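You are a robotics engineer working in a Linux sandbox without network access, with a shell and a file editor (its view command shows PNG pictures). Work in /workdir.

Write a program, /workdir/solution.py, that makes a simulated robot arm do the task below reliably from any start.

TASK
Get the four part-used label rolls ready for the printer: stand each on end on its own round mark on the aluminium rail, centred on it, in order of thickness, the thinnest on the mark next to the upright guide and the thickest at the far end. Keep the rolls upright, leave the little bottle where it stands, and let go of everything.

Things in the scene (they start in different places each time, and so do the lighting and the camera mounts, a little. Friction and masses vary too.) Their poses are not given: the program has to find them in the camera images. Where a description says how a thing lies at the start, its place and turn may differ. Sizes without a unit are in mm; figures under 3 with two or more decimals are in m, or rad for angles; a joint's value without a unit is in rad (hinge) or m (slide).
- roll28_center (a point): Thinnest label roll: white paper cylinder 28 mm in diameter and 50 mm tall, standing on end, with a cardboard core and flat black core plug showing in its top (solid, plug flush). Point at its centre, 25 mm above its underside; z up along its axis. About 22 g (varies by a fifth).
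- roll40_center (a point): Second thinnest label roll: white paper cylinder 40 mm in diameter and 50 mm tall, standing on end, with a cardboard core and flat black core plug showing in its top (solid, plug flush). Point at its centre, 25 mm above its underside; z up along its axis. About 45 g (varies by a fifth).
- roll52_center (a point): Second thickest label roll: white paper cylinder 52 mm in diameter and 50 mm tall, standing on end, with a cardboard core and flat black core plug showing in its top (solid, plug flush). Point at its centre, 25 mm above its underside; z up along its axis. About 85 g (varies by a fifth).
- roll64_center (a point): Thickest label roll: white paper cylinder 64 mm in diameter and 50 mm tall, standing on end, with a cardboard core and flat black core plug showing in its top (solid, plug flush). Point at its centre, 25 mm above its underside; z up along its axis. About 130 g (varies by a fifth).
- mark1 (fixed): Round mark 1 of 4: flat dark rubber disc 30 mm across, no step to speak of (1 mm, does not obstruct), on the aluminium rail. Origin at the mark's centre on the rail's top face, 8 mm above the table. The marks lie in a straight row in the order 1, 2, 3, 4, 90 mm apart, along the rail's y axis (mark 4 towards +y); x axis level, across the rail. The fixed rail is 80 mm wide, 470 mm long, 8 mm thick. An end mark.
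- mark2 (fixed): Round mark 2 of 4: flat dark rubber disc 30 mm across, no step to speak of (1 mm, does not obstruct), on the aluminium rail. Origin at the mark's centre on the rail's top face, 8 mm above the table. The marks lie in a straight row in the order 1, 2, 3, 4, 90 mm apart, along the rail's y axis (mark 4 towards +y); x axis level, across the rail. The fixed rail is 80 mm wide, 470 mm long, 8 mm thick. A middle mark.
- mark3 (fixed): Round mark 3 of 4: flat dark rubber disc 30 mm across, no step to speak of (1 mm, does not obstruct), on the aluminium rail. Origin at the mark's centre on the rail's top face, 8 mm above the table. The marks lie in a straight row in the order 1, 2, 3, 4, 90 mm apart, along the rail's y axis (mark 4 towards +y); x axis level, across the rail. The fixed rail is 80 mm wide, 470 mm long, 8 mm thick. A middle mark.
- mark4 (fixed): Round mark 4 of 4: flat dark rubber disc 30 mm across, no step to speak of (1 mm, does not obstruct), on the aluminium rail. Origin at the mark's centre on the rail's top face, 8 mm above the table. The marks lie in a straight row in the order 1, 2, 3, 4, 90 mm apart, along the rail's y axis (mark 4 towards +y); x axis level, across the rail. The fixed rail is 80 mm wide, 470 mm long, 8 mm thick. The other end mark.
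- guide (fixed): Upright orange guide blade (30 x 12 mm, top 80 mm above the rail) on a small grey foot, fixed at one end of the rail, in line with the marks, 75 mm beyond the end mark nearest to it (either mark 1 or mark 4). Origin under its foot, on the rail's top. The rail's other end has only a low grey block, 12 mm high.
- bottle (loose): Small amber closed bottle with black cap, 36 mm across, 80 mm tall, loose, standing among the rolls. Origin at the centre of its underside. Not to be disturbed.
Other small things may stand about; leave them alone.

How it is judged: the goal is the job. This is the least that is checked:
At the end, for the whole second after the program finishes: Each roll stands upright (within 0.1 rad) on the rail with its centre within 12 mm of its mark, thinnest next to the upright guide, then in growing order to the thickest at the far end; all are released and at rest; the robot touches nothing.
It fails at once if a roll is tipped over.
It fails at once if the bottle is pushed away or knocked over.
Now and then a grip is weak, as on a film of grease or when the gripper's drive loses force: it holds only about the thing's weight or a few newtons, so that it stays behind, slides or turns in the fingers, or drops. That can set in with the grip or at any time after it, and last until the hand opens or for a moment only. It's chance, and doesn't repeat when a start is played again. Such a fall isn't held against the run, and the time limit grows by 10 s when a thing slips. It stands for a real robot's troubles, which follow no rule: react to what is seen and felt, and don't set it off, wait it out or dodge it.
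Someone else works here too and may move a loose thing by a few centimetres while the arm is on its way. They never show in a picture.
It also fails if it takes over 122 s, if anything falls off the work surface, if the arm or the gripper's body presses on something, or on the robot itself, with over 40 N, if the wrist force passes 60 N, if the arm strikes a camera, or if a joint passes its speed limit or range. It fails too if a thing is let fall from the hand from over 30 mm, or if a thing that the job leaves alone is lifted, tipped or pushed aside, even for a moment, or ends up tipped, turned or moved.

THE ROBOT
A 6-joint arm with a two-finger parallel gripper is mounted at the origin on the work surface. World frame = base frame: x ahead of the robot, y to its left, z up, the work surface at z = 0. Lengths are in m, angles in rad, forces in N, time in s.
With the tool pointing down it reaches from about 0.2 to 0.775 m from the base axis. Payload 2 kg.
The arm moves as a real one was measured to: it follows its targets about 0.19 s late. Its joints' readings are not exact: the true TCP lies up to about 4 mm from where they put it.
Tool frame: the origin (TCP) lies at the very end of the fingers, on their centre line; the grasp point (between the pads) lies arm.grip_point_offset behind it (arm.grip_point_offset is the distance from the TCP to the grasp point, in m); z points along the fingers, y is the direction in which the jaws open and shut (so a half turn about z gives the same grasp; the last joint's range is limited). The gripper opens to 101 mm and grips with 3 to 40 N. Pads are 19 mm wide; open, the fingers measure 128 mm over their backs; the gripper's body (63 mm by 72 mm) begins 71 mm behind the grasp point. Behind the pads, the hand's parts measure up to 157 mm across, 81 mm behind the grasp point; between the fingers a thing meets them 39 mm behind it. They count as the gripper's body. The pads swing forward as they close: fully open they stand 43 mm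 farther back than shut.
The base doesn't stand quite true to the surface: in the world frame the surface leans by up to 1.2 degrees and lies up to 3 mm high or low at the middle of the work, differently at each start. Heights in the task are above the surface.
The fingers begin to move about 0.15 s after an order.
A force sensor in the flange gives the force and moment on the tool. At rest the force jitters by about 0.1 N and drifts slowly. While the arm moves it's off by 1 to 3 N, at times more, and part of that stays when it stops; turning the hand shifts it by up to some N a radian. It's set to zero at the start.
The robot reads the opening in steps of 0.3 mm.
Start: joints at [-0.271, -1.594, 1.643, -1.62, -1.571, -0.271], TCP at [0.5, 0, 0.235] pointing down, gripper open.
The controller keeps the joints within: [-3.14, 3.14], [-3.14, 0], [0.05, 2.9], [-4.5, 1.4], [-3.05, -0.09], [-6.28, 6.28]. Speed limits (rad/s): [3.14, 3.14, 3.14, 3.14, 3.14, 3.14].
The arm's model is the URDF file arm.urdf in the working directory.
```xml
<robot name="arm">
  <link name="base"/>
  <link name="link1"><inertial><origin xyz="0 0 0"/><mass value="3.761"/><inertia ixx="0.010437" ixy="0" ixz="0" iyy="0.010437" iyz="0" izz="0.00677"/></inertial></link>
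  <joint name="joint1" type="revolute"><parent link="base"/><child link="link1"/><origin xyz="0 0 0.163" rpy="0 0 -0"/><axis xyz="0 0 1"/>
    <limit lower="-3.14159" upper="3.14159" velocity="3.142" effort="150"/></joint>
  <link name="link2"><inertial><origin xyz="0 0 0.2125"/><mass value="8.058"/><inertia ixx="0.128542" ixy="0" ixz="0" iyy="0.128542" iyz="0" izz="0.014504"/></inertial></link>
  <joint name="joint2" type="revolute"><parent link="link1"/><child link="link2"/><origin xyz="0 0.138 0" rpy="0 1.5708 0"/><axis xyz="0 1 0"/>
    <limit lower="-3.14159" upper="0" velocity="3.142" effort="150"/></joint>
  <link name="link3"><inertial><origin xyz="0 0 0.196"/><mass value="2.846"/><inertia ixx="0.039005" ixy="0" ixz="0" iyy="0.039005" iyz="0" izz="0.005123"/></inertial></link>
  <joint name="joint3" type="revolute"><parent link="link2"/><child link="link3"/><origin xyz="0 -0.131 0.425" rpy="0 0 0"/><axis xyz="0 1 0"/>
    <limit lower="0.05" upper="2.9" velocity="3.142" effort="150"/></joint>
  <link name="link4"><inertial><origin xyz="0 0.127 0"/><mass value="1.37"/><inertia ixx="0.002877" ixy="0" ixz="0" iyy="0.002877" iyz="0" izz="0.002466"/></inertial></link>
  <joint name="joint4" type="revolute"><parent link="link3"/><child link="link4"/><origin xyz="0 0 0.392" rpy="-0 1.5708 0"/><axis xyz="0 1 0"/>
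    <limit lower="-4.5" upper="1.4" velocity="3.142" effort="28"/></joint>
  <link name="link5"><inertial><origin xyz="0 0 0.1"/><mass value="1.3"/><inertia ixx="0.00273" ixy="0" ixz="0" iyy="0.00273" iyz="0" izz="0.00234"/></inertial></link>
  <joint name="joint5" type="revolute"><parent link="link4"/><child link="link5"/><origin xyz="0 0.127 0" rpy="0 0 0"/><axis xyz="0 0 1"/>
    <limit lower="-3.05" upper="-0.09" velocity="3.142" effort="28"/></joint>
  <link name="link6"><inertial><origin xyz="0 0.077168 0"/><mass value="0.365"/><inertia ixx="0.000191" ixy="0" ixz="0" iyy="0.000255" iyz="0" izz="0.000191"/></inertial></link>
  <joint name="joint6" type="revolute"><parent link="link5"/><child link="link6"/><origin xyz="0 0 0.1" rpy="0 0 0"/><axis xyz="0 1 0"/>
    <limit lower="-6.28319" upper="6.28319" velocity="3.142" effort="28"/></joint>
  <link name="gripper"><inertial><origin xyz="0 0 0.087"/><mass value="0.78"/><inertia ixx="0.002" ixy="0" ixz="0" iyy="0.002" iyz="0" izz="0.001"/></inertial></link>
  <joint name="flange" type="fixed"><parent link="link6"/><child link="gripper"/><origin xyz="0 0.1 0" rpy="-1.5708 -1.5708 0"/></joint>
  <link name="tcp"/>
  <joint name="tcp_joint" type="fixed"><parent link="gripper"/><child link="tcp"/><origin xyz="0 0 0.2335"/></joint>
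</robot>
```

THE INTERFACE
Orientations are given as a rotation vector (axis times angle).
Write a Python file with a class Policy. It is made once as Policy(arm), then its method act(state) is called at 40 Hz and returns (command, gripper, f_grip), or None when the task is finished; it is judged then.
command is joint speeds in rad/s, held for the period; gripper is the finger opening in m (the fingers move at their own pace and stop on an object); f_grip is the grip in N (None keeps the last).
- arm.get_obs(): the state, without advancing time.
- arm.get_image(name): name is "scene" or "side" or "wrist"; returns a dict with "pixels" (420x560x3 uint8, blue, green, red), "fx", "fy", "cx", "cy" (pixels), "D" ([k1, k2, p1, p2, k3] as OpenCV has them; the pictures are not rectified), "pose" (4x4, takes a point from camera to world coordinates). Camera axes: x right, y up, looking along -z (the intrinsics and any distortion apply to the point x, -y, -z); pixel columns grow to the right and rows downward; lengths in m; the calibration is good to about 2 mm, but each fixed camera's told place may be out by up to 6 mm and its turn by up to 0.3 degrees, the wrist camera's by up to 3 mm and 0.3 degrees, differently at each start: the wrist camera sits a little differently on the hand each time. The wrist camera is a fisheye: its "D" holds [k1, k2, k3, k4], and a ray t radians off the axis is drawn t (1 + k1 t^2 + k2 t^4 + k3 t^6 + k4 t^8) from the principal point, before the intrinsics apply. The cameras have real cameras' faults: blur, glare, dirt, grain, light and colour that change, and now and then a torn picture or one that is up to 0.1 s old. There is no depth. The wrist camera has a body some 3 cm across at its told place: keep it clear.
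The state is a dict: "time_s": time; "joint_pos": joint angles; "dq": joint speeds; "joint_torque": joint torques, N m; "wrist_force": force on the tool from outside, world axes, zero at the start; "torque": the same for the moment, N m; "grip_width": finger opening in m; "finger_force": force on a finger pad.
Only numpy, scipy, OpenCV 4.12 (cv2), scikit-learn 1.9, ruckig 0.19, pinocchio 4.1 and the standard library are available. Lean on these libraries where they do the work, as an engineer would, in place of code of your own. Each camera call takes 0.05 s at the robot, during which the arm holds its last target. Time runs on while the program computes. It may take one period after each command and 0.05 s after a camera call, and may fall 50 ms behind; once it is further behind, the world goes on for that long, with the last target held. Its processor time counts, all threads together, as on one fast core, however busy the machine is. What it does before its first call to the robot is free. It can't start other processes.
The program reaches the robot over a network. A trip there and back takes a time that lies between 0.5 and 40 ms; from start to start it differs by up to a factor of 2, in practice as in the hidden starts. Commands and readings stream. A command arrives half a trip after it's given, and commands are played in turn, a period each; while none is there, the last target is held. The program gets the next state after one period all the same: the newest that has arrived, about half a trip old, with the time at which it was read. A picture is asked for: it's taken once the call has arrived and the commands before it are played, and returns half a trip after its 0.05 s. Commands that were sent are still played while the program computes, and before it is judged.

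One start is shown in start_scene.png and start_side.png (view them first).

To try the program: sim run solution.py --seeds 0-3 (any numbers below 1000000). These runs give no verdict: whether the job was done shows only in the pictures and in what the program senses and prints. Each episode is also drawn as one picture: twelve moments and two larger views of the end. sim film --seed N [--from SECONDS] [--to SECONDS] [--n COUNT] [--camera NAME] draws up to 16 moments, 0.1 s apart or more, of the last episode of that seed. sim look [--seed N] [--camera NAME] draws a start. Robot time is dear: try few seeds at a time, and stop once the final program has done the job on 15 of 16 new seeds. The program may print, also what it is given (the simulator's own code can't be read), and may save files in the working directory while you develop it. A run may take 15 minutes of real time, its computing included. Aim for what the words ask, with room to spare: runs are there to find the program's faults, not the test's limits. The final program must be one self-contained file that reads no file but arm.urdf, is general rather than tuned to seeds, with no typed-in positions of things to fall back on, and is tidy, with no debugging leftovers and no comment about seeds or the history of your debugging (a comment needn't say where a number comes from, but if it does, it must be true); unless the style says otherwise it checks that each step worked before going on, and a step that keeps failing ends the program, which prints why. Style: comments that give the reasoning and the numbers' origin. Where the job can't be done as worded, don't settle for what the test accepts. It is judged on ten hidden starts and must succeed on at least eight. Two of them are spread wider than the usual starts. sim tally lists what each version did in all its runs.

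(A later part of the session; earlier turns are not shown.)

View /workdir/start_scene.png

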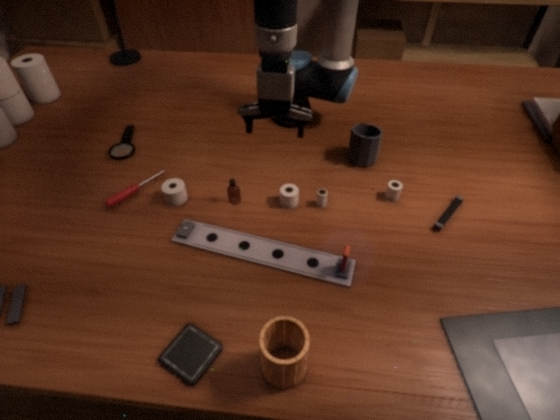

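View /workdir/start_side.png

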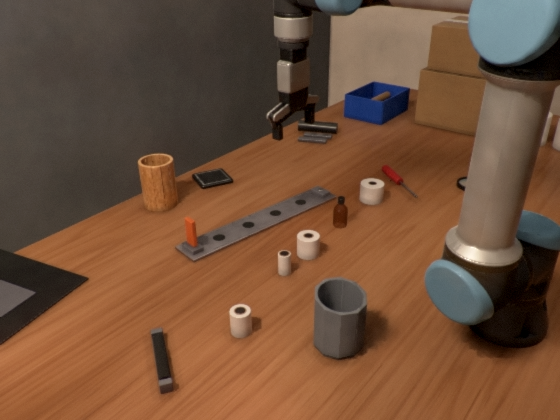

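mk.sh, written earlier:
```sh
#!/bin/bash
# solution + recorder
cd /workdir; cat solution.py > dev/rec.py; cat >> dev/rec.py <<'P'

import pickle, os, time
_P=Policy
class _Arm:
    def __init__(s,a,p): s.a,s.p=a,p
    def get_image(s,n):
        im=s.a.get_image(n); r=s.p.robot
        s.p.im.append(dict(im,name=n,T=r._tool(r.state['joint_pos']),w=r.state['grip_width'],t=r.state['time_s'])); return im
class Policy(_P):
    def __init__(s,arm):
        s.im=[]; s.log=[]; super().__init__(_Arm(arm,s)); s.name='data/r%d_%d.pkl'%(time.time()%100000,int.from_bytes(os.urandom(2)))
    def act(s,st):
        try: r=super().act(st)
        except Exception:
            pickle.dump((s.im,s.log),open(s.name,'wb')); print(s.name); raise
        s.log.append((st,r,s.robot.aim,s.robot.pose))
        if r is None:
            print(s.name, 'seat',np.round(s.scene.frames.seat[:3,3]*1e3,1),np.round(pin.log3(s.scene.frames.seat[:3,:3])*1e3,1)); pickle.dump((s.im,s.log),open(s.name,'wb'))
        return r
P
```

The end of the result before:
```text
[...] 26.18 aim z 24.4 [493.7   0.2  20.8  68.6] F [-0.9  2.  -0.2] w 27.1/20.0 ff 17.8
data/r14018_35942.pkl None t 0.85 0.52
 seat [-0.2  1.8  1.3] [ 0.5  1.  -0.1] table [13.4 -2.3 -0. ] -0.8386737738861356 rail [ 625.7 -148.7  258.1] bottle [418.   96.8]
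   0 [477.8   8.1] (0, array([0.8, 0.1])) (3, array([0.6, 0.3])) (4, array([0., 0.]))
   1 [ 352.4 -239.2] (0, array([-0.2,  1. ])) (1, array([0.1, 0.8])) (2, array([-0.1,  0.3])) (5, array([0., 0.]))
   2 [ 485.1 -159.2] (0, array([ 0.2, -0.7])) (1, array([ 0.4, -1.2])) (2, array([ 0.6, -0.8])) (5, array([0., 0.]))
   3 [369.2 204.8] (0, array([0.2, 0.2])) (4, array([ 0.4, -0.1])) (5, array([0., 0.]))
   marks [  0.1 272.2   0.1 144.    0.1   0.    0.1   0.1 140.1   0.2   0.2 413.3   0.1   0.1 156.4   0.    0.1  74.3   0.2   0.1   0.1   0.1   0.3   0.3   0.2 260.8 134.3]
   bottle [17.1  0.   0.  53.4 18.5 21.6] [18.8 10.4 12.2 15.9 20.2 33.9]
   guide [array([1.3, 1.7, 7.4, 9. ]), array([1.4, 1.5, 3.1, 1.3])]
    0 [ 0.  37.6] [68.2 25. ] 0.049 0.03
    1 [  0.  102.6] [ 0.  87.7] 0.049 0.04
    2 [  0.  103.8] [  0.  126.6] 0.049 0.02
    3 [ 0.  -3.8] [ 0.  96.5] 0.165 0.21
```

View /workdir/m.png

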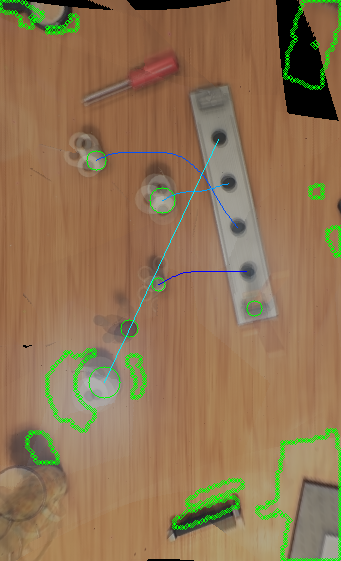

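```bash
cd /workdir; PYTHONPATH=dev python - <<'E'
from ed import *
rep("face(LINK_HALF_WIDTH, 0, side * 0.055, 0.12))","face(LINK_HALF_WIDTH, side * 0.008, side * 0.036, 0.11))")
rep('''        self.open_sight = self._past_hand(width)
''','''        self.open_sight = self._past_hand(width)
        # Most of any picture is table, so the median colour is the wood's.
        self.wood = np.median(self.pixels[::8, ::8][self.open_sight[::8, ::8] > 0], axis=0)
''')
between("def roll_evidence","def find_discs","")
between("def find_rolls","def warmth",'''def find_rolls(view):
    """The tops of standing rolls.  The kind is None where the rim is too faint to tell it,
    as it often is against the aluminium."""
    z = ROLL_HEIGHT + RAIL_TOP / 2  # near enough for rolls on the table and on the rail
    found = []
    for xy in find_discs(view, z, CORE_RADIUS):
        radii, colours = spokes(view, xy, z, 0.040)

        def band(low, high):
            return colours[:, (radii >= low) & (radii <= high)].mean(axis=1)

        # White paper must lie all round the core.  The plug can shine as brightly as the
        # paper, so the cardboard will do as the dark part.
        paper = band(0.0122, 0.0135)
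        core = np.minimum(band(0.005, 0.008), band(0.0095, 0.0108))
        if (np.percentile(log_level(paper[:, 0]) - log_level(core[:, 0]), 15) < 0.08
                or np.percentile(warmth(paper), 80) > 0.7 * warmth(view.wood)):
            continue
        # The rim is judged on the far half: on the near one the roll's side lies beyond it.
        far = AROUND @ (xy - view.pose[:2, 3]) > 0
        rims = []
        for d in DIAMETERS:
            # The bands stay on their sides of the rim with the height a few per cent wrong.
            inside = np.minimum(band(0.43 * d, 0.47 * d), paper)
            outside = band(0.54 * d, 0.54 * d + 0.002)
            rims.append(np.median((log_level(inside) - log_level(outside))[far, 0]))
        second, best = np.sort(rims)[-2:]
        kind = int(np.argmax(rims)) if best > max(0.15, 1.5 * second) else None
        found.append(Sighting(kind, view, view.ray_to(xy, z)))
    return found


def find_marks(view):
    """Dark discs of a mark's size on something much greyer than the wood."""
    found = []
    for xy in find_discs(view, MARK_TOP, MARK_RADIUS):
        around = spokes(view, xy, MARK_TOP, MARK_RADIUS + 0.007)[1][:, -1]
        if np.percentile(warmth(around), 70) < 0.6 * warmth(view.wood):
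            found.append(Sighting(MARK, view, view.ray_to(xy, MARK_TOP)))
    return found


''')
w=s[s.index("def warmth"):s.index("def bottle_score")] if False else None
import ed
i=ed.s.index("def warmth"); j=ed.s.index("def bottle_score"); w=ed.s[i:j]; ed.s=ed.s[:i]+ed.s[j:]
rep("def ring_kernels",w+"def ring_kernels")
rep("radii, directions, colours[spoke, radius]","the radii and colours[spoke, radius]")
rep("return radii, AROUND, grid","return radii, grid")
rep("radii, directions, colours = spokes(view, xy, z, radius + 0.006)","radii, colours = spokes(view, xy, z, radius + 0.006)")
rep("np.c_[directions, np.ones","np.c_[AROUND, np.ones")
rep('''    darker = log_level(outside[:, 1]) - log_level(inside[:, 1]) > 0.15
    amber = warmth(inside) > 0.5 * np.median(warmth(outside))
    return np.mean(darker & amber)
''','''    return np.mean(log_level(outside[:, 1]) - log_level(inside[:, 1]) > 0.1)
''')
between("    def _find_bottle","    def _map_clutter",'''    def _bottles(self, view, grid):
        """Candidates for the bottle, less those where the rail or a roll is."""
        return [(score, xy) for score, xy in find_bottles(view, grid)
                if self.off_rail(xy) > 0.01 and all(
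                    np.linalg.norm(xy - at) > DIAMETERS[roll] / 2 + BOTTLE_RADIUS
                    for roll, at in self.rolls.items())]

    def _find_bottle(self, views):
        """Take the place that the views support most."""
        found = [f for view in views for f in self._bottles(view, view.footprint(0.002))]
        support = [sum(s**2 for s, other in found if np.linalg.norm(other - xy) < 0.008)
                   for _, xy in found]
        if not found or max(support) < BOTTLE_SURE**2:
            return False
        self.bottle = found[np.argmax(support)][1]
        return True

''')
between("                if in_sight.any():","            covered |=",'''                blue, red = picture[..., 0], picture[..., 2]
                # In shadow the wood keeps its ratio of red to blue, in glare their difference.
                wood = (((warmth(picture) > 0.6 * warmth(view.wood)) & (red > 0.4 * view.wood[2]))
                        | (red - blue > 0.4 * (view.wood[2] - view.wood[0])))
                seen |= in_sight
                free |= in_sight & wood
''')
rep("looks, free = np.zeros(covered.shape, int), np.zeros_like(covered)","seen, free = np.zeros_like(covered), np.zeros_like(covered)")
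rep("(looks > 0) & ~free","seen & ~free")
rep("axis=2) > radius + 0.025","axis=2) > radius + 0.035")
rep('''        for x, y, radius, _ in self.obstacles(None):''','''        for x, y, radius, _ in self.obstacles(None):  # with the table they hide''')
rep('''        self.clutter = points[covered & ~ndimage.binary_erosion(covered)]  # outlines suffice''','''        outline = points[covered & ~ndimage.binary_erosion(covered)]
        self.clutter = np.c_[outline, np.tile((grid.step, CLUTTER_TOP), (len(outline), 1))]''')
rep('''np.zeros((0, 2))  # points of the table covered by unknown things''','''np.zeros((0, 4))  # the outlines of unknown things, as obstacles''')
between("    def update(","    # ---- room",'''    def update(self, view, held=None, sought=None):
        """Take in a new picture; returns the rolls seen standing in it."""
        standing = [roll for roll in range(4) if roll != held]
        marks = self.along_rail(MARKS_ALONG)
        places = {}
        for s in find_rolls(view):
            if np.linalg.norm(marks - view.hit(s.ray, MARK_TOP), axis=1).min() < 0.003:
                continue  # from close by, a mark on the aluminium looks like a core in paper
            xy = self.standing_place(s)
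            moved = {roll: np.linalg.norm(xy - self.rolls[roll]) for roll in standing}
            nearest = min(moved, key=moved.get)
            if moved[nearest] < 0.012:  # no other roll fits that close
                roll = nearest
            elif s.kind in moved and (moved[s.kind] < NUDGE or s.kind == sought):
                roll = s.kind
            elif s.kind is None and moved[nearest] < NUDGE and self.off_rail(xy) < 0.01:
                roll = nearest
            else:
                continue
            places.setdefault(roll, []).append(xy)
        for roll, found in places.items():
            self.rolls[roll] = min(found, key=lambda xy: np.linalg.norm(xy - self.rolls[roll]))

        found = self._bottles(view, Grid.around(self.bottle, NUDGE + 0.02, 0.002))
        score, xy = max(found, key=lambda f: f[0], default=(0, None))
        if score > BOTTLE_SURE:
            self.bottle = xy
        return set(places)

''')
rep('''for everything but one roll."""''','''for the guide, the bottle and all but one roll."""''')
between("        return np.vstack([rows, np.c_[self.clutter","    @staticmethod\n    def hand_gap","        return np.array(rows)\n\n")
between('''        """The yaw near `liked`''',"    def carry_path",'''        """The yaw near `liked` with room for the open jaws round a roll at xy, and its gap.

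        Clutter sways the choice but does not count in the gap: glare can pass for clutter.
        """
        # The camera stays on the side away from the base and the arm.
        bearing = np.arctan2(xy[1], xy[0])
        yaws = bearing + np.r_[np.clip(liked - bearing, -1.75, 1.75), np.linspace(-1.75, 1.75, 41)]
        hand = DIAMETERS[roll] + 2 * JAW_GAP, self.floor(xy) + TIP_HEIGHT
        gaps, clutter_gaps = (np.array([self.hand_gap(things, xy, yaw, *hand) for yaw in yaws])
                              for things in (self.obstacles(roll), self.clutter))
        # A radian of turning is worth 4 mm of gap.
        best = np.argmax(np.minimum(gaps, ROOM) + 0.5 * np.minimum(clutter_gaps, ROOM)
                         - 0.004 * np.abs(yaws - liked))
        return yaws[best], gaps[best]

''')
rep("obstacles, radius = self.obstacles(roll), DIAMETERS[roll] / 2","obstacles, radius = np.vstack([self.obstacles(roll), self.clutter]), DIAMETERS[roll] / 2")
rep("BOTTLE_SURE = 0.35\n","NUDGE = 0.08  # the farthest a thing is expected to move between two looks\nBOTTLE_SURE = 0.4\n")
between("    def _look(self","    def _locate",'''    def _see(self, roll):
        """Look, twice if need be; True if the roll is seen standing."""
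        for _ in range(2):
            view = yield from self.robot.look()
            if roll in self.scene.update(view, sought=roll):
                return True
        return False

''')
ed.s=ed.s.replace("if roll in (yield from self._look()):","if (yield from self._see(roll)):")
rep("seen = yield from self._look()","seen = scene.update((yield from self.robot.look()))")
rep("roll not in (yield from self._look())","not (yield from self._see(roll))")
rep("(floor + TIP_HEIGHT - swing_back(d), 0.06)","(floor + TIP_HEIGHT - swing_back(d), 0.05)")
rep("self._reach(roll)):","self._reach(roll, tries[roll])):")
rep("def _reach(self, roll):","def _reach(self, roll, attempt):")
rep('''robot.aim[3])[0]
''','''robot.aim[3])[0]
        # Later attempts come from other sides, where the glare falls differently.
        liked += (0, 0, 0.8, -0.8, 1.6)[(attempt - 1) % 5]
''')
rep('''        score = ring_score(log_level(picture[..., 0]), True, CORE_RADIUS / grid.step)
        best = grid.at(*np.unravel_index(score.argmax(), score.shape))
        xy = fit_disc(view, best, pose[2] + top, CORE_RADIUS)
''','''        score = ring_score(log_level(picture[..., 0]), True, CORE_RADIUS / grid.step)
        best = grid.at(*np.unravel_index(score.argmax(), score.shape))
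        xy = fit_disc(view, best, pose[2] + top, CORE_RADIUS) if score.max() > 0.35 else None
''')
rep("grid = Grid.around(pose[:2], 0.04, 0.001)","grid = Grid.around(pose[:2], 0.03, 0.0007)")
save()
E
cat > dev/replay.py <<'E'
import sys,pickle,cv2,numpy as np
sys.path.insert(0,'.')
import solution as S
np.set_printoptions(precision=0,suppress=True,linewidth=170)
for f in sys.argv[1:]:
    im,log=pickle.load(open(f,'rb'))
    sc=S.Scene(); V=[S.View(i,i['q'],i['w'],sc.frames) for i in im]
    print(f,sc.build(V[:6],sum([S.find_rolls(v)+S.find_marks(v) for v in V[:6]],[])),sc.bottle*1e3)
    for i,v in list(zip(im,V))[6:]:
        print('%.1f w%.0f'%(i['t'],i['w']*1e3),sc.frames.tool(i['q'])[:3,3]*1e3,*['%s%s'%(s.kind,sc.standing_place(s)*1e3) for s in S.find_rolls(v) if np.linalg.norm(sc.along_rail(S.MARKS_ALONG)-v.hit(s.ray,.009),axis=1).min()>.003],'| B',*['%.2f%s'%(s,xy*1e3) for s,xy in sc._bottles(v,S.Grid.around(sc.bottle,.1,.002)) if s>.2])
E
sed -i 's/b=\[S.find_bottles(v,/b=[sc._bottles(v,/; s/in sc.obstacles(None):/in np.vstack([sc.obstacles(None),sc.clutter]):/' dev/off.py
python dev/off.py data/c* data/r* | grep -vE "^    [0-3] \[|marks|guide|seat"; python dev/replay.py data/r*
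```

View /workdir/m.png

```text
data/c17992135324.pkl None t 1.13 0.5
   0 [ 552.3 -134.4] (0, array([ 13.1, -21.7])) (1, array([0.9, 0.1])) (2, array([ 0.5, -0.1])) (3, array([ 0.7, -0.1])) (5, array([0., 0.]))
   1 [480.3 131.8] (0, array([-0. ,  0.1])) (2, array([-0.5,  0.5])) (3, array([-0.2,  0.9])) (4, array([0.2, 1.7])) (5, array([0., 0.]))
   2 [ 447.  -144.5] (0, array([ 0.7, -0.7])) (1, array([ 0.9, -0.2])) (2, array([ 0.7, -0.5])) (5, array([0., 0.]))
   3 [515.3 302.9] (0, array([ 0.1, -0.8])) (2, array([-0.5, -0.5])) (3, array([-0. , -0.7])) (4, array([-0.7, -1.2])) (5, array([0., 0.]))
 255.6 197.  199.8]
   bottle [46.6 64.8 68.1 54.5  0.  51.9] [22.6 21.1 14.  27.6 25.4 25.1]
data/c17992135326.pkl None t 0.89 0.5
   0 [478.    8.6] (0, array([0.5, 0.1])) (3, array([0.2, 0.5])) (4, array([0., 0.]))
   1 [ 352.1 -238.3] (0, array([0.2, 0.5])) (1, array([1.4, 0.5])) (2, array([0.4, 0.1])) (5, array([0., 0.]))
   2 [ 485.1 -158.7] (0, array([ 0.2, -0.7])) (1, array([-0.2, -1.1])) (2, array([ 0.5, -0.8])) (5, array([0., 0.]))
   3 [369.5 205.3] (0, array([-0.2,  0. ])) (4, array([ 0.1, -0.2])) (5, array([0., 0.]))
 382.6]
   bottle [46.2  0.   0.  65.9 53.1 66.4] [14.9 25.4  0.  19.5 11.8 37.4]
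data/c17992135330.pkl None t 1.09 0.5
   0 [551.1 -66.4] (0, array([1. , 0.3])) (1, array([1. , 0.1])) (2, array([0.9, 0.3])) (3, array([1.2, 0.6])) (5, array([0., 0.]))
   1 [439.3 261.2] (0, array([-0.3,  0.1])) (3, array([-0.4, -0.1])) (4, array([ 112.9, -327.7])) (4, array([-0.2,  0.1])) (5, array([0., 0.]))
   2 [ 393.3 -188.5] (0, array([0.6, 0.1])) (1, array([0.7, 0.1])) (2, array([ 0.2, -0.2])) (5, array([0., 0.]))
   3 [ 482.8 -148.5] (0, array([-0.1,  0.8])) (1, array([-0.2,  0.6])) (2, array([-0.4,  0.4])) (5, array([0., 0.]))
 157.7 355.7]
   bottle [47.   0.   0.  58.9 50.6 60.3] [26.8 16.9 28.5 35.2 20.4 18.1]
data/c17992135430.pkl None t 0.98 0.56
   0 [387.1 251. ] (0, array([ 0.1, -0.5])) (4, array([0.5, 0.4])) (5, array([0., 0.]))
   1 [522.3 -67.9] (0, array([-0.2,  0. ])) (1, array([-0.2,  0. ])) (2, array([-0.1, -0.2])) (3, array([-0.7, -0. ])) (4, array([-0. , -0.2])) (5, array([0., 0.]))
   2 [477.   23.9] (0, array([-0.2,  0.1])) (1, array([ 0.2, -0.2])) (2, array([-0. , -0.3])) (3, array([-0.4,  0.5])) (4, array([-0.2, -0.3])) (5, array([0., 0.]))
   3 [508.3 113.6] (0, array([-0.2, -0.2])) (2, array([-0.1,  0.2])) (3, array([ 0.6, -0.3])) (4, array([-0., -1.])) (5, array([0., 0.]))
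   0.2 171.7   0.2  77.9   0.2 166.8   0.2 147.9   0.1 114.7 179.2 444.6 158.1]
   bottle [63.7 44.9 64.7  0.   0.  48.2] [12.5 18.1  6.4 20.   9.7 27.4]
data/c17992135431.pkl None t 1.24 0.57
   0 [552.5 105.6] (0, array([1.1, 0.5])) (2, array([ 0.5, -0.6])) (3, array([0.9, 0.3])) (4, array([0.2, 0.8])) (5, array([-307.7,  -67.2])) (5, array([0., 0.]))
   1 [540.8 326.6] (0, array([-0.3,  0.5])) (2, array([-0.5,  0.4])) (3, array([-0.4,  0.1])) (4, array([-0.1, -0.2])) (5, array([0., 0.]))
   2 [ 417.6 -212.9] (0, array([-0.4, -0.3])) (1, array([-0.5,  0.8])) (2, array([-0.4, -0.1])) (5, array([0., 0.]))
   3 [477.1  52.8] (0, array([1. , 0.6])) (3, array([1.4, 0.7])) (4, array([1. , 0.6])) (5, array([0., 0.]))
 277.2 166.  189.6]
   bottle [54.4 56.7 57.3  0.   0.  49. ] [24.3 15.1 17.5 22.1 28.6 25.8]
data/r14018_35942.pkl None t 0.82 0.51
   0 [477.8   8.1] (0, array([0.8, 0.1])) (3, array([0.6, 0.3])) (4, array([0., 0.]))
   1 [ 352.4 -239.2] (0, array([-0.2,  1. ])) (1, array([0.1, 0.8])) (2, array([-0.1,  0.3])) (5, array([0., 0.]))
   2 [ 485.1 -159.2] (0, array([ 0.2, -0.7])) (1, array([ 0.4, -1.2])) (2, array([ 0.6, -0.8])) (5, array([0., 0.]))
   3 [369.2 204.8] (0, array([0.2, 0.2])) (4, array([ 0.4, -0.1])) (5, array([0., 0.]))
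   bottle [46.8  0.   0.  65.7 45.7 64.8] [13.9 23.9  0.  21.2 24.  37.9]
data/r14018_46293.pkl None t 1.06 0.53
   0 [479.9 292.6] (0, array([-0.3, -0.4])) (2, array([-0.6,  0. ])) (3, array([ 0. , -0.1])) (4, array([-0.4, -0.7])) (5, array([0., 0.]))
   1 [488.9  98.3] (0, array([-0.3, -0.1])) (3, array([ 0.4, -0.2])) (4, array([0.3, 0.4])) (5, array([0., 0.]))
   2 [ 425.5 -152.5] (0, array([0.7, 0.3])) (1, array([0.7, 0.2])) (2, array([ 0.9, -0.3])) (5, array([0., 0.]))
   3 [ 556.2 -182.9] (0, array([-0.4,  0.3])) (1, array([0.4, 0.1])) (2, array([ 0.1, -0.1])) (3, array([-0.2, -0.4])) (5, array([0., 0.]))
   0.1 122.8   0.2   0.2 174.  254.5 116.6   0.3]
   bottle [59.5  0.   0.  63.2 41.8 64.2] [23.1 16.8 27.7 24.5 27.6 27.8]
data/r14018_35942.pkl None [418.  97.]
10.8 w72 [ 486. -161.  125.] 2[ 485. -160.] 0[478.   7.] | B 0.47[417.  97.]
12.1 w72 [ 485. -159.   46.] 2[ 485. -159.] 0[494.  -2.] | B
13.4 w72 [ 485. -159.    7.] 2[ 485. -159.] 0[494.  -1.] | B
14.0 w51 [ 485. -159.    7.] 2[ 485. -159.] 0[494.  -1.] | B
14.8 w51 [ 485. -159.   19.] 2[ 476. -161.] 0[494.  -1.] | B
17.3 w51 [ 616. -193.   55.] 0[495.  -1.] | B 0.21[420.  95.]
20.7 w72 [ 617. -193.  125.] 2[ 617. -193.] 0[495.  -1.] | B 0.35[418.  97.]
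22.6 w48 [494.  -1. 125.] 2[ 617. -193.] 0[494.  -1.] None[370. 204.] | B 0.52[418.  97.]
23.8 w48 [494.  -1.  55.] 0[494.  -0.] | B 0.46[418.  97.]
25.1 w48 [494.   0.  13.] 0[494.  -0.] | B 0.61[416.  97.]
25.7 w27 [494.   0.  13.] 0[493.  -1.] | B 0.61[416.  97.]
26.5 w27 [494.   0.  24.] 0[492.  -9.] | B 0.60[418.  97.]
29.1 w27 [654. -16.  61.] | B
33.1 w48 [654. -16. 125.] 0[654. -17.] | B
34.8 w48 [624. -16. 180.] 2[ 616. -192.] None[654. -16.] 3[369. 205.] | B
36.4 w48 [637. -41. 180.] 1[ 353. -239.] 0[654. -17.] | B 0.60[418.  97.]
38.1 w60 [ 353. -239.  125.] 1[ 353. -239.] | B
39.4 w60 [ 353. -239.   52.] 1[ 352. -239.] | B
40.7 w60 [ 352. -238.   11.] 1[ 352. -239.] | B
41.3 w39 [ 353. -239.   11.] 1[ 352. -239.] | B
42.1 w39 [ 353. -238.   22.] 1[ 349. -246.] | B
45.6 w39 [ 635. -105.   59.] None[654. -17.] | B
49.0 w60 [ 636. -105.  125.] 2[ 617. -192.] None[ 635. -105.] None[654. -17.] | B
50.6 w60 [ 606. -100.  180.] None[ 616. -192.] None[ 635. -105.] None[654. -16.] 3[370. 205.] | B 0.30[418.  97.]
52.2 w60 [ 615. -127.  180.] 2[ 617. -193.] 1[ 636. -105.] None[654. -17.] | B 0.25[420.  95.]
54.1 w84 [371. 204. 126.] 3[369. 205.] | B 0.29[417.  97.]
54.5 w84 [370. 205. 126.] 3[369. 205.] | B 0.32[417.  97.]
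54.8 w84 [370. 205. 126.] | B 0.33[417.  97.]
55.3 w84 [369. 206. 126.] 3[369. 205.] | B 0.30[417.  97.]
55.7 w84 [369. 205. 126.] 3[369. 205.] | B 0.30[417.  97.]
data/r14018_46293.pkl None [432. 142.]
11.3 w48 [481. 293. 125.] 1[489.  99.] 0[480. 292.] | B 0.70[431. 143.]
12.5 w48 [480. 293.  55.] 0[480. 292.] | B
13.7 w48 [481. 293. 125.] 1[489.  99.] 0[480. 292.] | B 0.71[431. 143.]
13.9 w48 [481. 293. 125.] 1[489.  99.] 0[480. 292.] | B 0.70[431. 143.]
15.2 w48 [480. 292.  55.] 0[480. 292.] | B
16.3 w48 [481. 293. 125.] 1[489.  99.] 0[480. 292.] | B 0.71[431. 143.]
16.6 w48 [481. 293. 125.] 1[489.  99.] 0[480. 292.] | B 0.70[431. 143.]
17.8 w48 [480. 293.  55.] 0[480. 292.] | B
18.9 w48 [481. 293. 125.] 1[489.  99.] 0[480. 292.] | B 0.70[431. 143.]
19.2 w48 [481. 293. 125.] 1[489.  99.] 0[480. 292.] | B 0.71[431. 143.]
20.4 w48 [480. 293.  55.] 0[480. 292.] | B
21.6 w48 [481. 293. 125.] 1[489.  99.] 0[480. 292.] | B 0.71[431. 143.]
21.8 w48 [481. 293. 125.] 1[489.  99.] 0[480. 292.] | B 0.69[431. 143.]
23.1 w48 [480. 292.  55.] 0[480. 292.] | B
24.2 w48 [481. 293. 125.] 1[489.  99.] 0[480. 292.] | B 0.71[431. 143.]
```

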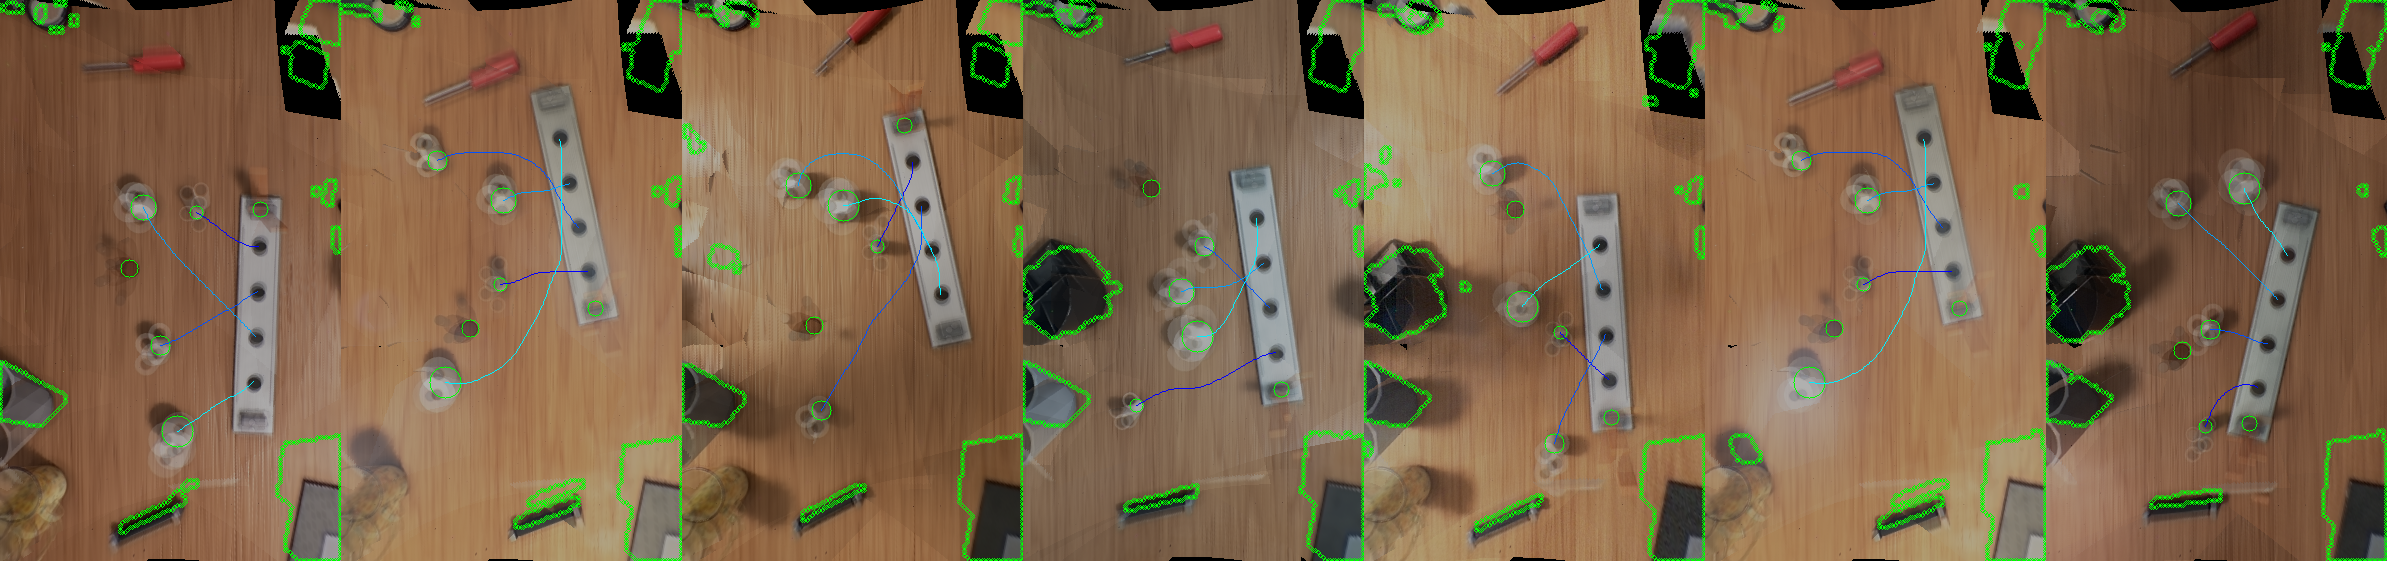

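```bash
cd /workdir; PYTHONPATH=dev python - <<'E'
from ed import *
between("                blue, red = picture[..., 0]","            covered |=",'''                seen |= in_sight
                free |= in_sight & like_wood(picture, view.wood)
''')
rep("def ring_kernels",'''def like_wood(picture, wood):
    """Where a picture has the wood's colour.  In shadow the wood keeps its ratio of red to
    blue, in glare their difference; in both it keeps its hue."""
    def hue(colour):  # where green lies between blue (0) and red (1)
        return (colour[..., 1] - colour[..., 0]) / np.maximum(colour[..., 2] - colour[..., 0], 1)

    blue, red = picture[..., 0], picture[..., 2]
    return ((((warmth(picture) > 0.6 * warmth(wood)) & (red > 0.4 * wood[2]))
             | (red - blue > 0.4 * (wood[2] - wood[0]))) & (np.abs(hue(picture) - hue(wood)) < 0.2))


def ring_kernels''')
rep("def build(self, views, sightings):","def build(self, views, sightings, least=2):")
rep('''returns what is missing, if anything."""''','''returns what is missing, if anything.

        A roll counts as found with `least` sightings that agree on its size and place.
        """''')
rep("            if not seen:\n","            if len(seen) < least:\n")
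rep("missing = self.scene.build(views, sightings)","missing = self.scene.build(views, sightings, 1 if pose == WIDER_SURVEY[-1] else 2)")
save()
E
python dev/off.py data/c* data/r* | grep pkl;  mkdir -p old; mv data/r* old; dev/mk.sh; sim run dev/rec.py --seeds 1-4
```

View /workdir/m.png

```text
data/c17992135324.pkl None t 1.15 0.53
data/c17992135326.pkl None t 0.82 0.46
data/c17992135330.pkl None t 1.08 0.51
data/c17992135430.pkl None t 0.98 0.53
data/c17992135431.pkl None t 1.12 0.48
data/r14018_35942.pkl None t 0.75 0.46
data/r14018_46293.pkl None t 0.97 0.52
seed 1: ran (62.44 s, 2.44 s of it while the program computed)
  peaks (forces smoothed over 0.04 s; joint_speed as a share of its limit): {'wrist_N': 12.82, 'joint_speed': 0.5}
  printed:
    [ 22.2 s] 28 mm roll: stands 0.6 mm off its mark
    [ 34.5 s] 64 mm roll: stands 0.6 mm off its mark
    [ 46.4 s] 40 mm roll: stands 0.9 mm off its mark
    [ 59.3 s] 52 mm roll: stands 1.2 mm off its mark
    [ 60.8 s] done; the rolls are seen 0.6, 1.0, 1.1, 0.3 mm off their marks
    data/r14330_15794.pkl seat [1.7 1.2 0.8] [ 1.  -2.2 -0.9]
seed 2: ran (64.99 s, 1.76 s of it while the program computed)
  peaks (forces smoothed over 0.04 s; joint_speed as a share of its limit): {'wrist_N': 10.62, 'joint_speed': 0.57}; upsets: ['roll28 was moved 19 mm at 11.8 s']
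  printed:
    [ 21.5 s] 52 mm roll: stands 0.8 mm off its mark
    [ 33.8 s] 28 mm roll: stands 0.5 mm off its mark
    [ 46.7 s] 40 mm roll: stands 0.7 mm off its mark
    [ 61.4 s] 64 mm roll: stands 0.6 mm off its mark
    [ 63.4 s] done; the rolls are seen 0.7, 0.5, 0.8, 1.6 mm off their marks
    data/r14330_43803.pkl seat [-0.3  1.9  1.4] [0.4 1.1 0. ]
seed 3: ran (63.62 s, 2.57 s of it while the program computed)
  peaks (forces smoothed over 0.04 s; joint_speed as a share of its limit): {'wrist_N': 11.95, 'joint_speed': 0.55}; upsets: ['roll28 was moved 25 mm at 0.8 s']
  printed:
    [ 22.5 s] 28 mm roll: stands 1.0 mm off its mark
    [ 35.0 s] 64 mm roll: stands 0.7 mm off its mark
    [ 47.2 s] 40 mm roll: stands 0.9 mm off its mark
    [ 60.3 s] 52 mm roll: stands 1.0 mm off its mark
    [ 62.0 s] done; the rolls are seen 1.5, 1.3, 1.4, 1.1 mm off their marks
    data/r14330_13017.pkl seat [ 0.  -0.6  0.8] [ 1.9 -2.1 -1.6]
seed 4: ran (64.73 s, 2.23 s of it while the program computed)
  peaks (forces smoothed over 0.04 s; joint_speed as a share of its limit): {'wrist_N': 10.96, 'joint_speed': 0.54}
  printed:
    [ 22.3 s] 28 mm roll: stands 0.4 mm off its mark
    [ 34.8 s] 64 mm roll: stands 0.5 mm off its mark
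    [ 47.6 s] 52 mm roll: stands 0.4 mm off its mark
    [ 61.4 s] 40 mm roll: stands 0.3 mm off its mark
    [ 63.2 s] done; the rolls are seen 0.7, 0.5, 0.5, 0.6 mm off their marks
    data/r14330_65231.pkl seat [0.1 0.1 0.3] [ 1.  -0.5 -0.9]
seed 1 drawn, picture: /workdir/pics/film_13_1.png
seed 2 drawn, picture: /workdir/pics/film_13_2.png
seed 3 drawn, picture: /workdir/pics/film_13_3.png
seed 4 drawn, picture: /workdir/pics/film_13_4.png
4 run
```

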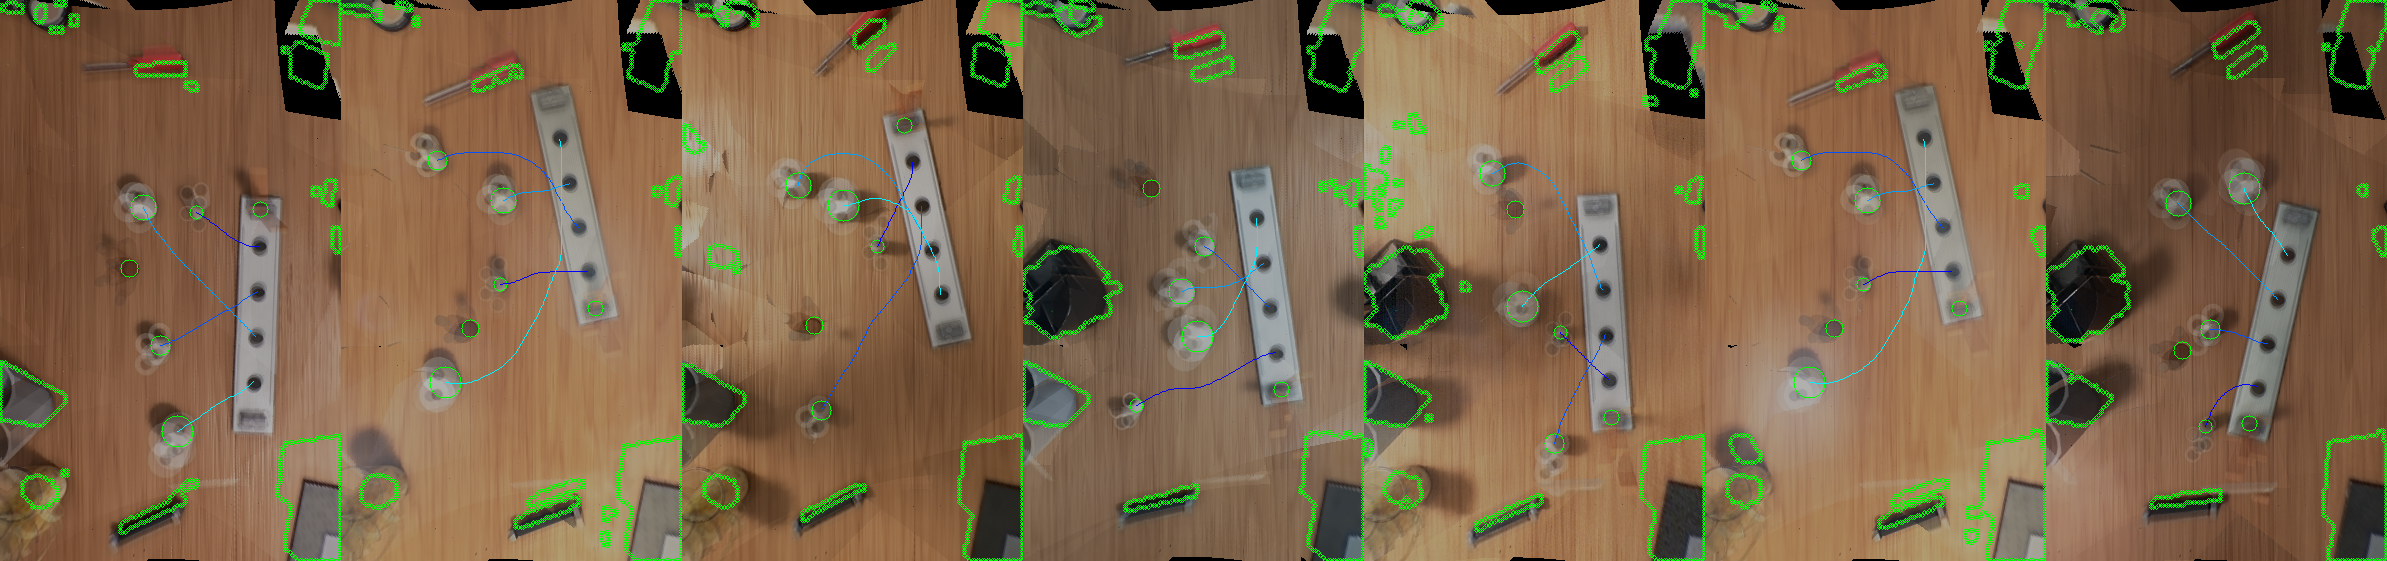

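View /workdir/pics/film_13_4.png

```bash
cd /workdir; sim run dev/rec.py --seeds 5-12 | grep -vE "stands [01]\.|drawn"
```

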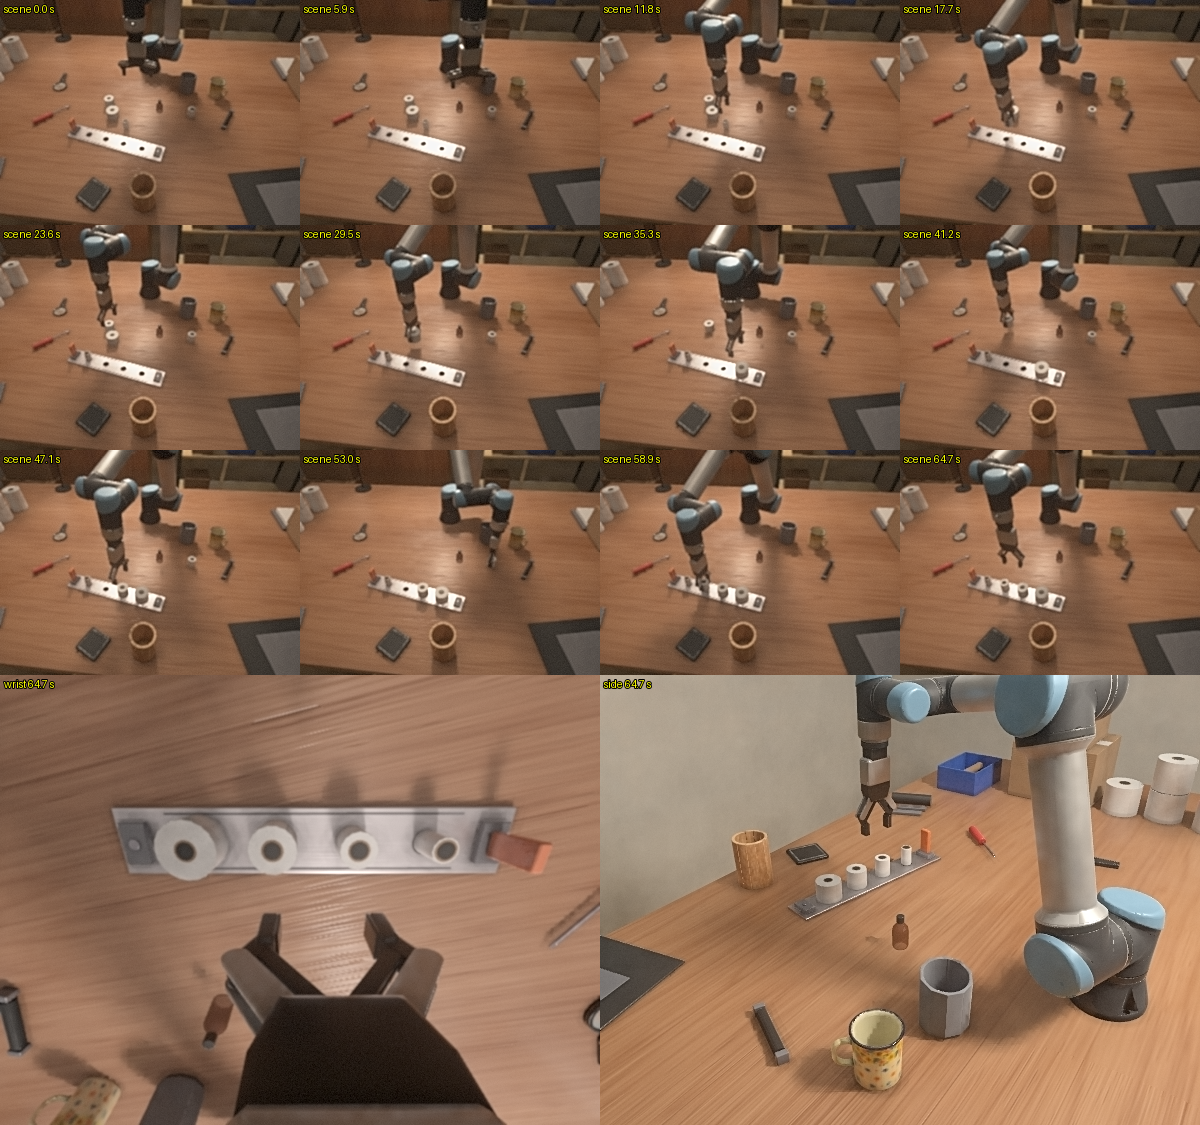

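```text
seed 5: ran (77.29 s, 4.1 s of it while the program computed)
  peaks (forces smoothed over 0.04 s; joint_speed as a share of its limit): {'wrist_N': 12.5, 'joint_speed': 0.57}
  printed:
    [ 75.6 s] done; the rolls are seen 1.4, 0.6, 0.5, 0.6 mm off their marks
    data/r14419_63895.pkl seat [-0.5 -1.8  0.7] [-0.   0.5 -0.6]
seed 6: ran (63.57 s, 2.67 s of it while the program computed)
  peaks (forces smoothed over 0.04 s; joint_speed as a share of its limit): {'wrist_N': 11.33, 'joint_speed': 0.54}
  printed:
    [ 61.9 s] done; the rolls are seen 1.0, 0.9, 1.0, 1.4 mm off their marks
    data/r14419_54105.pkl seat [-1.2  0.7 -0.9] [ 0.9 -1.9 -2. ]
seed 7: ran (62.83 s, 2.38 s of it while the program computed)
  peaks (forces smoothed over 0.04 s; joint_speed as a share of its limit): {'wrist_N': 10.51, 'joint_speed': 0.42}
  printed:
    [ 61.2 s] done; the rolls are seen 1.1, 0.7, 0.8, 0.8 mm off their marks
    data/r14419_22036.pkl seat [ 0.8  0.5 -0.1] [ 2.  -0.4 -0.6]
seed 8: ran (64.48 s, 2.17 s of it while the program computed)
  peaks (forces smoothed over 0.04 s; joint_speed as a share of its limit): {'wrist_N': 10.87, 'joint_speed': 0.58}; upsets: ['roll28 was moved 16 mm at 11.2 s']
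  printed:
    [ 62.9 s] done; the rolls are seen 1.5, 0.4, 0.2, 1.2 mm off their marks
    data/r14419_19481.pkl seat [1.4 1.1 0.2] [0.3 1.9 0.9]
seed 9: ran (73.56 s, 2.52 s of it while the program computed)
  peaks (forces smoothed over 0.04 s; joint_speed as a share of its limit): {'wrist_N': 10.34, 'joint_speed': 0.48}; upsets: ['roll28 was moved 22 mm at 10.6 s']
  printed:
    [ 44.6 s] 52 mm roll: no landing felt: the grip gives way, or it is down already
    [ 49.5 s] 28 mm roll: it or a neighbour has moved
    [ 56.7 s] 28 mm roll: it or a neighbour has moved
    [ 71.9 s] done; the rolls are seen 1.2, 0.6, 0.2, 0.4 mm off their marks
    data/r14482_14038.pkl seat [-0.9  0.3 -0.1] [-2.7  0.6 -0.7]
seed 10: ran (66.93 s, 2.33 s of it while the program computed)
  peaks (forces smoothed over 0.04 s; joint_speed as a share of its limit): {'wrist_N': 12.78, 'joint_speed': 0.48}
  printed:
    [ 65.3 s] done; the rolls are seen 1.0, 0.5, 1.0, 0.8 mm off their marks
    data/r14491_45684.pkl seat [1.1 2.4 1.1] [-0.7 -4.6 -2.1]
seed 11: ran (19.88 s, 1.48 s of it while the program computed)
  peaks (forces smoothed over 0.04 s; joint_speed as a share of its limit): {'wrist_N': 1.47, 'joint_speed': 0.42}
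  printed:
    [ 18.2 s] stopped: could not find the 28 mm roll
    data/r14493_64041.pkl seat [0. 0. 0.] [0. 0. 0.]
seed 12: ran (63.31 s, 2.42 s of it while the program computed)
  peaks (forces smoothed over 0.04 s; joint_speed as a share of its limit): {'wrist_N': 12.26, 'joint_speed': 0.57}
  printed:
    [ 45.7 s] 40 mm roll: no landing felt: the grip gives way, or it is down already
    [ 61.8 s] done; the rolls are seen 1.3, 1.2, 1.3, 1.2 mm off their marks
    data/r14502_22353.pkl seat [-0.1 -1.1 -0.7] [ 1.5 -2.5 -1.7]
8 run
```

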